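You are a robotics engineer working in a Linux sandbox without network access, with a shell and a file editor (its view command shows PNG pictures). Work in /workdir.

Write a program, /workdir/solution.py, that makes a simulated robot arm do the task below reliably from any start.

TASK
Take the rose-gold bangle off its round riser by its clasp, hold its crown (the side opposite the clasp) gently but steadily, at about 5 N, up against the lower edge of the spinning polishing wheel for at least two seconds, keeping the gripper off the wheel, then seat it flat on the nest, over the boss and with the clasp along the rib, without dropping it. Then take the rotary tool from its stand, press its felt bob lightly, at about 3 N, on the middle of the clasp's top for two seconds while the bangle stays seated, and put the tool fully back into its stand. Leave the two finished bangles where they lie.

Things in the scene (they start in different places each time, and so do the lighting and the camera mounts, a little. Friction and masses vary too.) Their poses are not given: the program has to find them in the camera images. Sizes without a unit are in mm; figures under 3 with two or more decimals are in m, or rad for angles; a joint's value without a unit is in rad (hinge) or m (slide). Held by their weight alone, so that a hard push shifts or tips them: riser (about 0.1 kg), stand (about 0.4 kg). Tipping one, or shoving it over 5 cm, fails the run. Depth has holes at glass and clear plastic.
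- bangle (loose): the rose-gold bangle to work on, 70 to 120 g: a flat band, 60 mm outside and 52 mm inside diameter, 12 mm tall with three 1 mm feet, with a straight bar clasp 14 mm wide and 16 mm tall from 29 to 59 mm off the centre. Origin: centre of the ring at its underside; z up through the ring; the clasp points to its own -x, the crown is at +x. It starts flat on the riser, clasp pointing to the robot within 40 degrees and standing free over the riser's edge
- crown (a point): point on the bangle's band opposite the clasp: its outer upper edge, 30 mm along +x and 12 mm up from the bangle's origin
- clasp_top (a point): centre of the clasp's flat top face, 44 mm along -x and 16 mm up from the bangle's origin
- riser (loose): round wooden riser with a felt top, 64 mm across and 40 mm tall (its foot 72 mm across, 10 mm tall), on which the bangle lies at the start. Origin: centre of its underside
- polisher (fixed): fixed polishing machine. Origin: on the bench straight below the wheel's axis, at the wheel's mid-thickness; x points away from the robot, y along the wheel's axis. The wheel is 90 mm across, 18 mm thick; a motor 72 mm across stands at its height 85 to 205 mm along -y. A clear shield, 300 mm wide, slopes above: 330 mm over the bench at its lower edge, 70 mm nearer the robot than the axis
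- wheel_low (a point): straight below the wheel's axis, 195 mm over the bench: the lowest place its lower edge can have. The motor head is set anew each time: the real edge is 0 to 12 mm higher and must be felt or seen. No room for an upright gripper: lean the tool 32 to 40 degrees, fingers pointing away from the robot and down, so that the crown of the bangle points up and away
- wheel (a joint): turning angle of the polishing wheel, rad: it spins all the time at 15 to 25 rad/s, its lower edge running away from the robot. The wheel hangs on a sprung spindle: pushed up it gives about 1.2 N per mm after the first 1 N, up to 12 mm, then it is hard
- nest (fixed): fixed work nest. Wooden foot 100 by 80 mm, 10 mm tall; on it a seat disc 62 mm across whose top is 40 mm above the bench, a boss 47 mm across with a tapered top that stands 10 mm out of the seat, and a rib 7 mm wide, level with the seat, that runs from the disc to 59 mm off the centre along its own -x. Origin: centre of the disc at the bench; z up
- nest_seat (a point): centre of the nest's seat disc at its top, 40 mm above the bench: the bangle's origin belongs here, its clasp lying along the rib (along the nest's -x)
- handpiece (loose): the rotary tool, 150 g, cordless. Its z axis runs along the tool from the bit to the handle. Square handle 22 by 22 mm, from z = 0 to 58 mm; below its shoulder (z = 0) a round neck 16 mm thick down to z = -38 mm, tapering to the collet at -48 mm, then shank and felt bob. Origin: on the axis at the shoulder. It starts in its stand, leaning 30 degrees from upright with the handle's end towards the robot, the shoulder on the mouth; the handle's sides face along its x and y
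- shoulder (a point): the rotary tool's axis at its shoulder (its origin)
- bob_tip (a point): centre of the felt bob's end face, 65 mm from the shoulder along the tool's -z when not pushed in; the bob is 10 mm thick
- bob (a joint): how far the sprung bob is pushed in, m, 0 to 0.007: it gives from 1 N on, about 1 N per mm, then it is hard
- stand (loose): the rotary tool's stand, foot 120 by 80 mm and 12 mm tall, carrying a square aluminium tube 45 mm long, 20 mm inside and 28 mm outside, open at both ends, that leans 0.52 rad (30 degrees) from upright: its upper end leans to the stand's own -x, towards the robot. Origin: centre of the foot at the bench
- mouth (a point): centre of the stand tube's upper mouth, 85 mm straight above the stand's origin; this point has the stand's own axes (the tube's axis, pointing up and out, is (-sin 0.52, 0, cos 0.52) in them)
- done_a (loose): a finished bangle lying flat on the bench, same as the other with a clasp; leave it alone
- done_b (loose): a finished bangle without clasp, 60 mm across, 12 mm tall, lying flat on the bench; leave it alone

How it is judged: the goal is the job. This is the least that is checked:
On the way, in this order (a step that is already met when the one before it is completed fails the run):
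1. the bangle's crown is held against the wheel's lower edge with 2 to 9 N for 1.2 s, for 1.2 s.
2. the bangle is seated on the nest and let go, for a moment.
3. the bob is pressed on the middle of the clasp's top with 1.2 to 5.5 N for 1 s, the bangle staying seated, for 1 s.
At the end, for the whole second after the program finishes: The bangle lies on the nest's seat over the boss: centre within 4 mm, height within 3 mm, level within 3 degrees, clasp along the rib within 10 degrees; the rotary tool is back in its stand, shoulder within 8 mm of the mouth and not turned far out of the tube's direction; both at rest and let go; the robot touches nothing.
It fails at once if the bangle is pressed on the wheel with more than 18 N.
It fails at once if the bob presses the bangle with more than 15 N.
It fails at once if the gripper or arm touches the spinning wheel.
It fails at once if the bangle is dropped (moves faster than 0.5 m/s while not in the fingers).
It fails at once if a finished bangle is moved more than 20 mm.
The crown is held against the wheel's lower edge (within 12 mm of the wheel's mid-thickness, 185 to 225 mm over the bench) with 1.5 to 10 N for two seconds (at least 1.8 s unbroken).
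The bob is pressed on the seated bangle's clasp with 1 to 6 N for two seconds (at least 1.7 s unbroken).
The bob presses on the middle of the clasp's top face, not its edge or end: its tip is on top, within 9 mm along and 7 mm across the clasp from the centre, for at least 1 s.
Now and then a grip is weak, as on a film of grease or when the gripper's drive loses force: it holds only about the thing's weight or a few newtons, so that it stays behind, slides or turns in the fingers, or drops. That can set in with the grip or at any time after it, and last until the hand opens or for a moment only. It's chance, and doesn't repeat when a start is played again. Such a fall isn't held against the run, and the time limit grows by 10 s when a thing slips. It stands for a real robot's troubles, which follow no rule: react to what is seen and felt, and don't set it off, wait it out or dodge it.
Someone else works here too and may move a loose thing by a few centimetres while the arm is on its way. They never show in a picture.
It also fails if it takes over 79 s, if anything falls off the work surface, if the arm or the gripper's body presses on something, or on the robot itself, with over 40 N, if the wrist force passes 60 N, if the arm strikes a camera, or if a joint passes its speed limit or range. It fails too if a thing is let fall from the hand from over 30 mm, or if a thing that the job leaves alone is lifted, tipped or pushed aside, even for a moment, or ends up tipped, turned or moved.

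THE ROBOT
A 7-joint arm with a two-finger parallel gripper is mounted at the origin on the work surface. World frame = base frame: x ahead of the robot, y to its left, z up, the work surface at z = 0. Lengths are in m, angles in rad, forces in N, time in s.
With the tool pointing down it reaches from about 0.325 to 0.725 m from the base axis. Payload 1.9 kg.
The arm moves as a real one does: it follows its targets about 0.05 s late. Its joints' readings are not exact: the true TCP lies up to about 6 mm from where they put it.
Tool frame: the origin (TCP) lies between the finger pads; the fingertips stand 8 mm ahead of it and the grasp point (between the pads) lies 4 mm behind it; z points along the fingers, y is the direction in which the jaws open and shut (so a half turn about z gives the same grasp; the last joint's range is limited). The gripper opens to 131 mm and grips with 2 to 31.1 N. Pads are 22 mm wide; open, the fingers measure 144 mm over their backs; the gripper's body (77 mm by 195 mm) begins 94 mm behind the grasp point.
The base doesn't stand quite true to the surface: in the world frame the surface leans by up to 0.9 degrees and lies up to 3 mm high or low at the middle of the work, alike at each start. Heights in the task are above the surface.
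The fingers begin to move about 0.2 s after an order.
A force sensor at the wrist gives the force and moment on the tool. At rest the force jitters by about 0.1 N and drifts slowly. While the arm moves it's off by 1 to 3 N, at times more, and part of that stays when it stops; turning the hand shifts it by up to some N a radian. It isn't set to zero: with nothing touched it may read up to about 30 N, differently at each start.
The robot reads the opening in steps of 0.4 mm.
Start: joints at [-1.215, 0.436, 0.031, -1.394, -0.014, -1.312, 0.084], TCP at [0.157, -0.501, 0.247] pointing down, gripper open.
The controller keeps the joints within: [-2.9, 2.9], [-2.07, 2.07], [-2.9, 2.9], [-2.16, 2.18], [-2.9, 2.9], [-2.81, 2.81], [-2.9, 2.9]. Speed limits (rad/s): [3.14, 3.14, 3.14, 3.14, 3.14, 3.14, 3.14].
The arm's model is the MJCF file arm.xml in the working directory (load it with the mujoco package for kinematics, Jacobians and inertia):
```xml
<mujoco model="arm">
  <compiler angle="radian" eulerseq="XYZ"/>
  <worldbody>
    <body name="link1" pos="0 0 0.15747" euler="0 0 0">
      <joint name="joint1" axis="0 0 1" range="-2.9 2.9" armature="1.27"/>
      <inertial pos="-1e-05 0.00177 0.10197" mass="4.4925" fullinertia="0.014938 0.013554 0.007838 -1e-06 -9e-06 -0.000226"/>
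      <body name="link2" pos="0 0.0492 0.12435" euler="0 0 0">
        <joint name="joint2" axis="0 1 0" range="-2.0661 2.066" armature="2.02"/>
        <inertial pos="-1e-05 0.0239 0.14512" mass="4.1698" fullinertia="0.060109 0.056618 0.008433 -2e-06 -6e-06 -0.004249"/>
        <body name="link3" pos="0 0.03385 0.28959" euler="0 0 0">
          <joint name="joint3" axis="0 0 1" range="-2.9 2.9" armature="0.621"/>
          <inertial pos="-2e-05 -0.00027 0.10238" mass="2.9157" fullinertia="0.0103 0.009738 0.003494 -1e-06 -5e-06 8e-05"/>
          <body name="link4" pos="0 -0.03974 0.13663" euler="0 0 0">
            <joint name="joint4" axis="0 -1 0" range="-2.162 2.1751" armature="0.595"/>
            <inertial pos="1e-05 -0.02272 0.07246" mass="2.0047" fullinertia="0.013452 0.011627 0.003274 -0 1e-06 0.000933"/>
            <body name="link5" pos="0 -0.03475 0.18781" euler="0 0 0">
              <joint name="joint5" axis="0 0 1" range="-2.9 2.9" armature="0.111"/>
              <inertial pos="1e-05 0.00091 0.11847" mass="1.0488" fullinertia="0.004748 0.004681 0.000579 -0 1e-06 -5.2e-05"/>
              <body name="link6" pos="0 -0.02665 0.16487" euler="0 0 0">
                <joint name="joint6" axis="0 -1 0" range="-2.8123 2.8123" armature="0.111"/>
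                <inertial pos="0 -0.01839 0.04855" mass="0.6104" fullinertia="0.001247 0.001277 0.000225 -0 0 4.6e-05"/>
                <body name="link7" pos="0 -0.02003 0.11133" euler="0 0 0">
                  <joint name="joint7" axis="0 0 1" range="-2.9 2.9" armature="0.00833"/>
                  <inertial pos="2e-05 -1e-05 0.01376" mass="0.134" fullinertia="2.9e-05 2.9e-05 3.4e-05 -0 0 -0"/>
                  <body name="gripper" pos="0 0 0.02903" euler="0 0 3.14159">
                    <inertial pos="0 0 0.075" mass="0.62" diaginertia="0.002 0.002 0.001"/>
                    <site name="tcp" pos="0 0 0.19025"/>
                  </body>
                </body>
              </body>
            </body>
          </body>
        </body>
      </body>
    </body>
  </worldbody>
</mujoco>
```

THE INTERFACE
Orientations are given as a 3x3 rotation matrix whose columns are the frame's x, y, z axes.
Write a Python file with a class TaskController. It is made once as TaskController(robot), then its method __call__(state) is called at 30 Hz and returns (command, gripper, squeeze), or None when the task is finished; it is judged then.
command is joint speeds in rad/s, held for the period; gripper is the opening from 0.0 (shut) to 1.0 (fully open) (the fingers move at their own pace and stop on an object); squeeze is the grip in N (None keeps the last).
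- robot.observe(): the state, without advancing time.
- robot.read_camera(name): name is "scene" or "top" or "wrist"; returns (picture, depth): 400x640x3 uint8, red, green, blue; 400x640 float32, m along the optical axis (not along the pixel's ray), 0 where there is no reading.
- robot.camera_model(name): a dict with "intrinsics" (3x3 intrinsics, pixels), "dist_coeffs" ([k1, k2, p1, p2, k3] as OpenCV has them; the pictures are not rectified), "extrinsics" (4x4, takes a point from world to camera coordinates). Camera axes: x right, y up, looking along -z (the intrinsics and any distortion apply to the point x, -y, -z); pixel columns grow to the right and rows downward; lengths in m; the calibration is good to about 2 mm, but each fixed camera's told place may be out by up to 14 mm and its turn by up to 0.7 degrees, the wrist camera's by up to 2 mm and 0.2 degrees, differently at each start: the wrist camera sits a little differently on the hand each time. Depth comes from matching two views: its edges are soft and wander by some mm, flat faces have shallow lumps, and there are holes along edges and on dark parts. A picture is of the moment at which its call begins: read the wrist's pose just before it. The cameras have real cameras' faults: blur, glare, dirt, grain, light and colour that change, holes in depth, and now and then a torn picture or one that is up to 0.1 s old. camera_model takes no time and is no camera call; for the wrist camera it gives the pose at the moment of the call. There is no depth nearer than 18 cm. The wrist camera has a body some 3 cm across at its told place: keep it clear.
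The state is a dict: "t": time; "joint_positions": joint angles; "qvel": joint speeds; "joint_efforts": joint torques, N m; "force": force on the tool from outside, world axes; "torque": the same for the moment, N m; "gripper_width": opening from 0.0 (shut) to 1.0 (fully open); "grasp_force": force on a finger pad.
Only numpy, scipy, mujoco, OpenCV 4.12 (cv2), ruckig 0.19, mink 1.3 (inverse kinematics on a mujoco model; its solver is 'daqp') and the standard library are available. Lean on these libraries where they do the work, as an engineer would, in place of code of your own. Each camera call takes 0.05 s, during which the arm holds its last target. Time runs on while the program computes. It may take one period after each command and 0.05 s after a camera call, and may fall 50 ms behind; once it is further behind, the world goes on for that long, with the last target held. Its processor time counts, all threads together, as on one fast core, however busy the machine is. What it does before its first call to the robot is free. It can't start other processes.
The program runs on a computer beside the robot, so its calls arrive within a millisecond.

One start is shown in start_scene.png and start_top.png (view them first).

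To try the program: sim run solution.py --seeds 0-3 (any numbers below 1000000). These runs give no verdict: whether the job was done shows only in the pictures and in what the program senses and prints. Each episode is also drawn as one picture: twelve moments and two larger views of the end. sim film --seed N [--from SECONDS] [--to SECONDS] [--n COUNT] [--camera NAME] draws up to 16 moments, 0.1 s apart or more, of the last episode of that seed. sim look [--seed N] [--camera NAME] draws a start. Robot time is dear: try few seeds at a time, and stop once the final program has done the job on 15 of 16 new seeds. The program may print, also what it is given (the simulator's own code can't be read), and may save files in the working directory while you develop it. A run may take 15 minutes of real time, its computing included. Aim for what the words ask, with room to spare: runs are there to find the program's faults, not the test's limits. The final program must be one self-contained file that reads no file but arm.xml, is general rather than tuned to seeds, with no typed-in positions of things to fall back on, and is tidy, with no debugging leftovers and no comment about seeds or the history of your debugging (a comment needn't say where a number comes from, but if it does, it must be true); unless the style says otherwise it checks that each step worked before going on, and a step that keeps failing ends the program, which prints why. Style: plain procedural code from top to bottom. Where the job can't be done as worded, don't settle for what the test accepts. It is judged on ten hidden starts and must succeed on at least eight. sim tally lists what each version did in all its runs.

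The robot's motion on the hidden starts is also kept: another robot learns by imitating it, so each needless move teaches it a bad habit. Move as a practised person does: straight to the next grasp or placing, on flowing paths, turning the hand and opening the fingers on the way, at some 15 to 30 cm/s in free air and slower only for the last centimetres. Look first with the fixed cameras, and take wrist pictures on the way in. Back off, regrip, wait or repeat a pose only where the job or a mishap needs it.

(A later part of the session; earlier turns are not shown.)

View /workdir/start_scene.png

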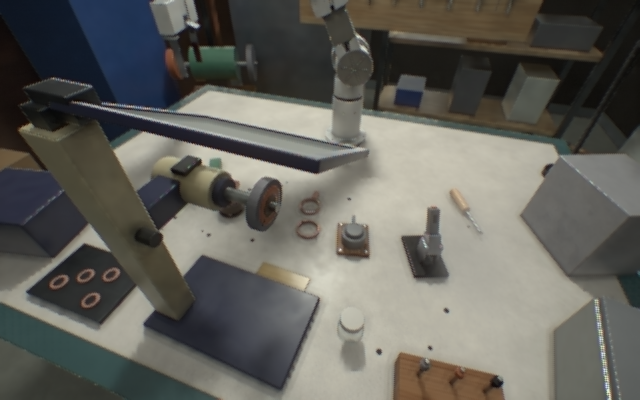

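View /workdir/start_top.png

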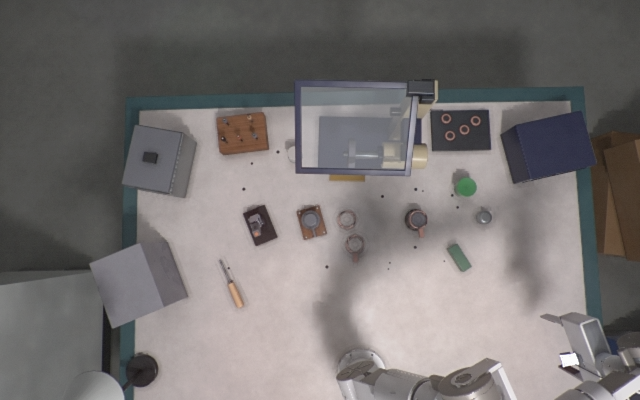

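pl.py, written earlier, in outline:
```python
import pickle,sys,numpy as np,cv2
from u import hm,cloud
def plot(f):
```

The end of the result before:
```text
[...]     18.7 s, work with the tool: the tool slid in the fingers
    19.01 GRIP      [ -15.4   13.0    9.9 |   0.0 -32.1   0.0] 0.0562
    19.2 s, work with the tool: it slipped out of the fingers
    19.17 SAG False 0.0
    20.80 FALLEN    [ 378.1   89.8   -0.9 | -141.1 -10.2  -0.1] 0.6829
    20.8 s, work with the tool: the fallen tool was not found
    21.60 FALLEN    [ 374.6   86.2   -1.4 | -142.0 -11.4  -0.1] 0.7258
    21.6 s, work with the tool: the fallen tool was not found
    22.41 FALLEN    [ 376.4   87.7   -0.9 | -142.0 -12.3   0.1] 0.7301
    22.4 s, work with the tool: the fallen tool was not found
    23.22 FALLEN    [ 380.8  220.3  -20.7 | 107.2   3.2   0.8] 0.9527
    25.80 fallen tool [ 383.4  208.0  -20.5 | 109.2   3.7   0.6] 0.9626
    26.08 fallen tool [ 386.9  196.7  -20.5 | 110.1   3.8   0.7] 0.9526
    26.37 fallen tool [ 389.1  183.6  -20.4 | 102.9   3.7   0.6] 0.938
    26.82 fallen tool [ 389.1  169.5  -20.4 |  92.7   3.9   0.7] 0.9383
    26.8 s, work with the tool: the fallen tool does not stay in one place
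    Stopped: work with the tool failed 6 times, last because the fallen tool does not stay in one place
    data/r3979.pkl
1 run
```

```bash
cd /workdir; ls -t pics | head -4; python - <<'E'
from pl import *
cv2.imwrite('pics/a.png',np.vstack([plot(f) for f in ('r1744','r4483')]))
cv2.imwrite('pics/b.png',np.vstack([tiles('r1744',5,22)[:640],tiles('r4483',9,20)[:640]]))
log,pics,n=pickle.load(open('data/r3979.pkl','rb'))
cv2.imwrite('pics/c.png',np.hstack([(255*(p[3][...,::-1]/255.)**.6).astype(np.uint8) for p in pics if 20<p[0]<22]))
E
sim film --seed 14 --from 11 --to 19 --n 12; sim film --seed 16 --from 18.3 --to 19.5 --n 12
```

View /workdir/pics/a.png

View /workdir/pics/b.png

View /workdir/pics/c.png

```text
film_31_16.png
film_30_15.png
film_29_14.png
film_28_13.png
picture: /workdir/pics/part_0_14.png
picture: /workdir/pics/part_1_16.png
```

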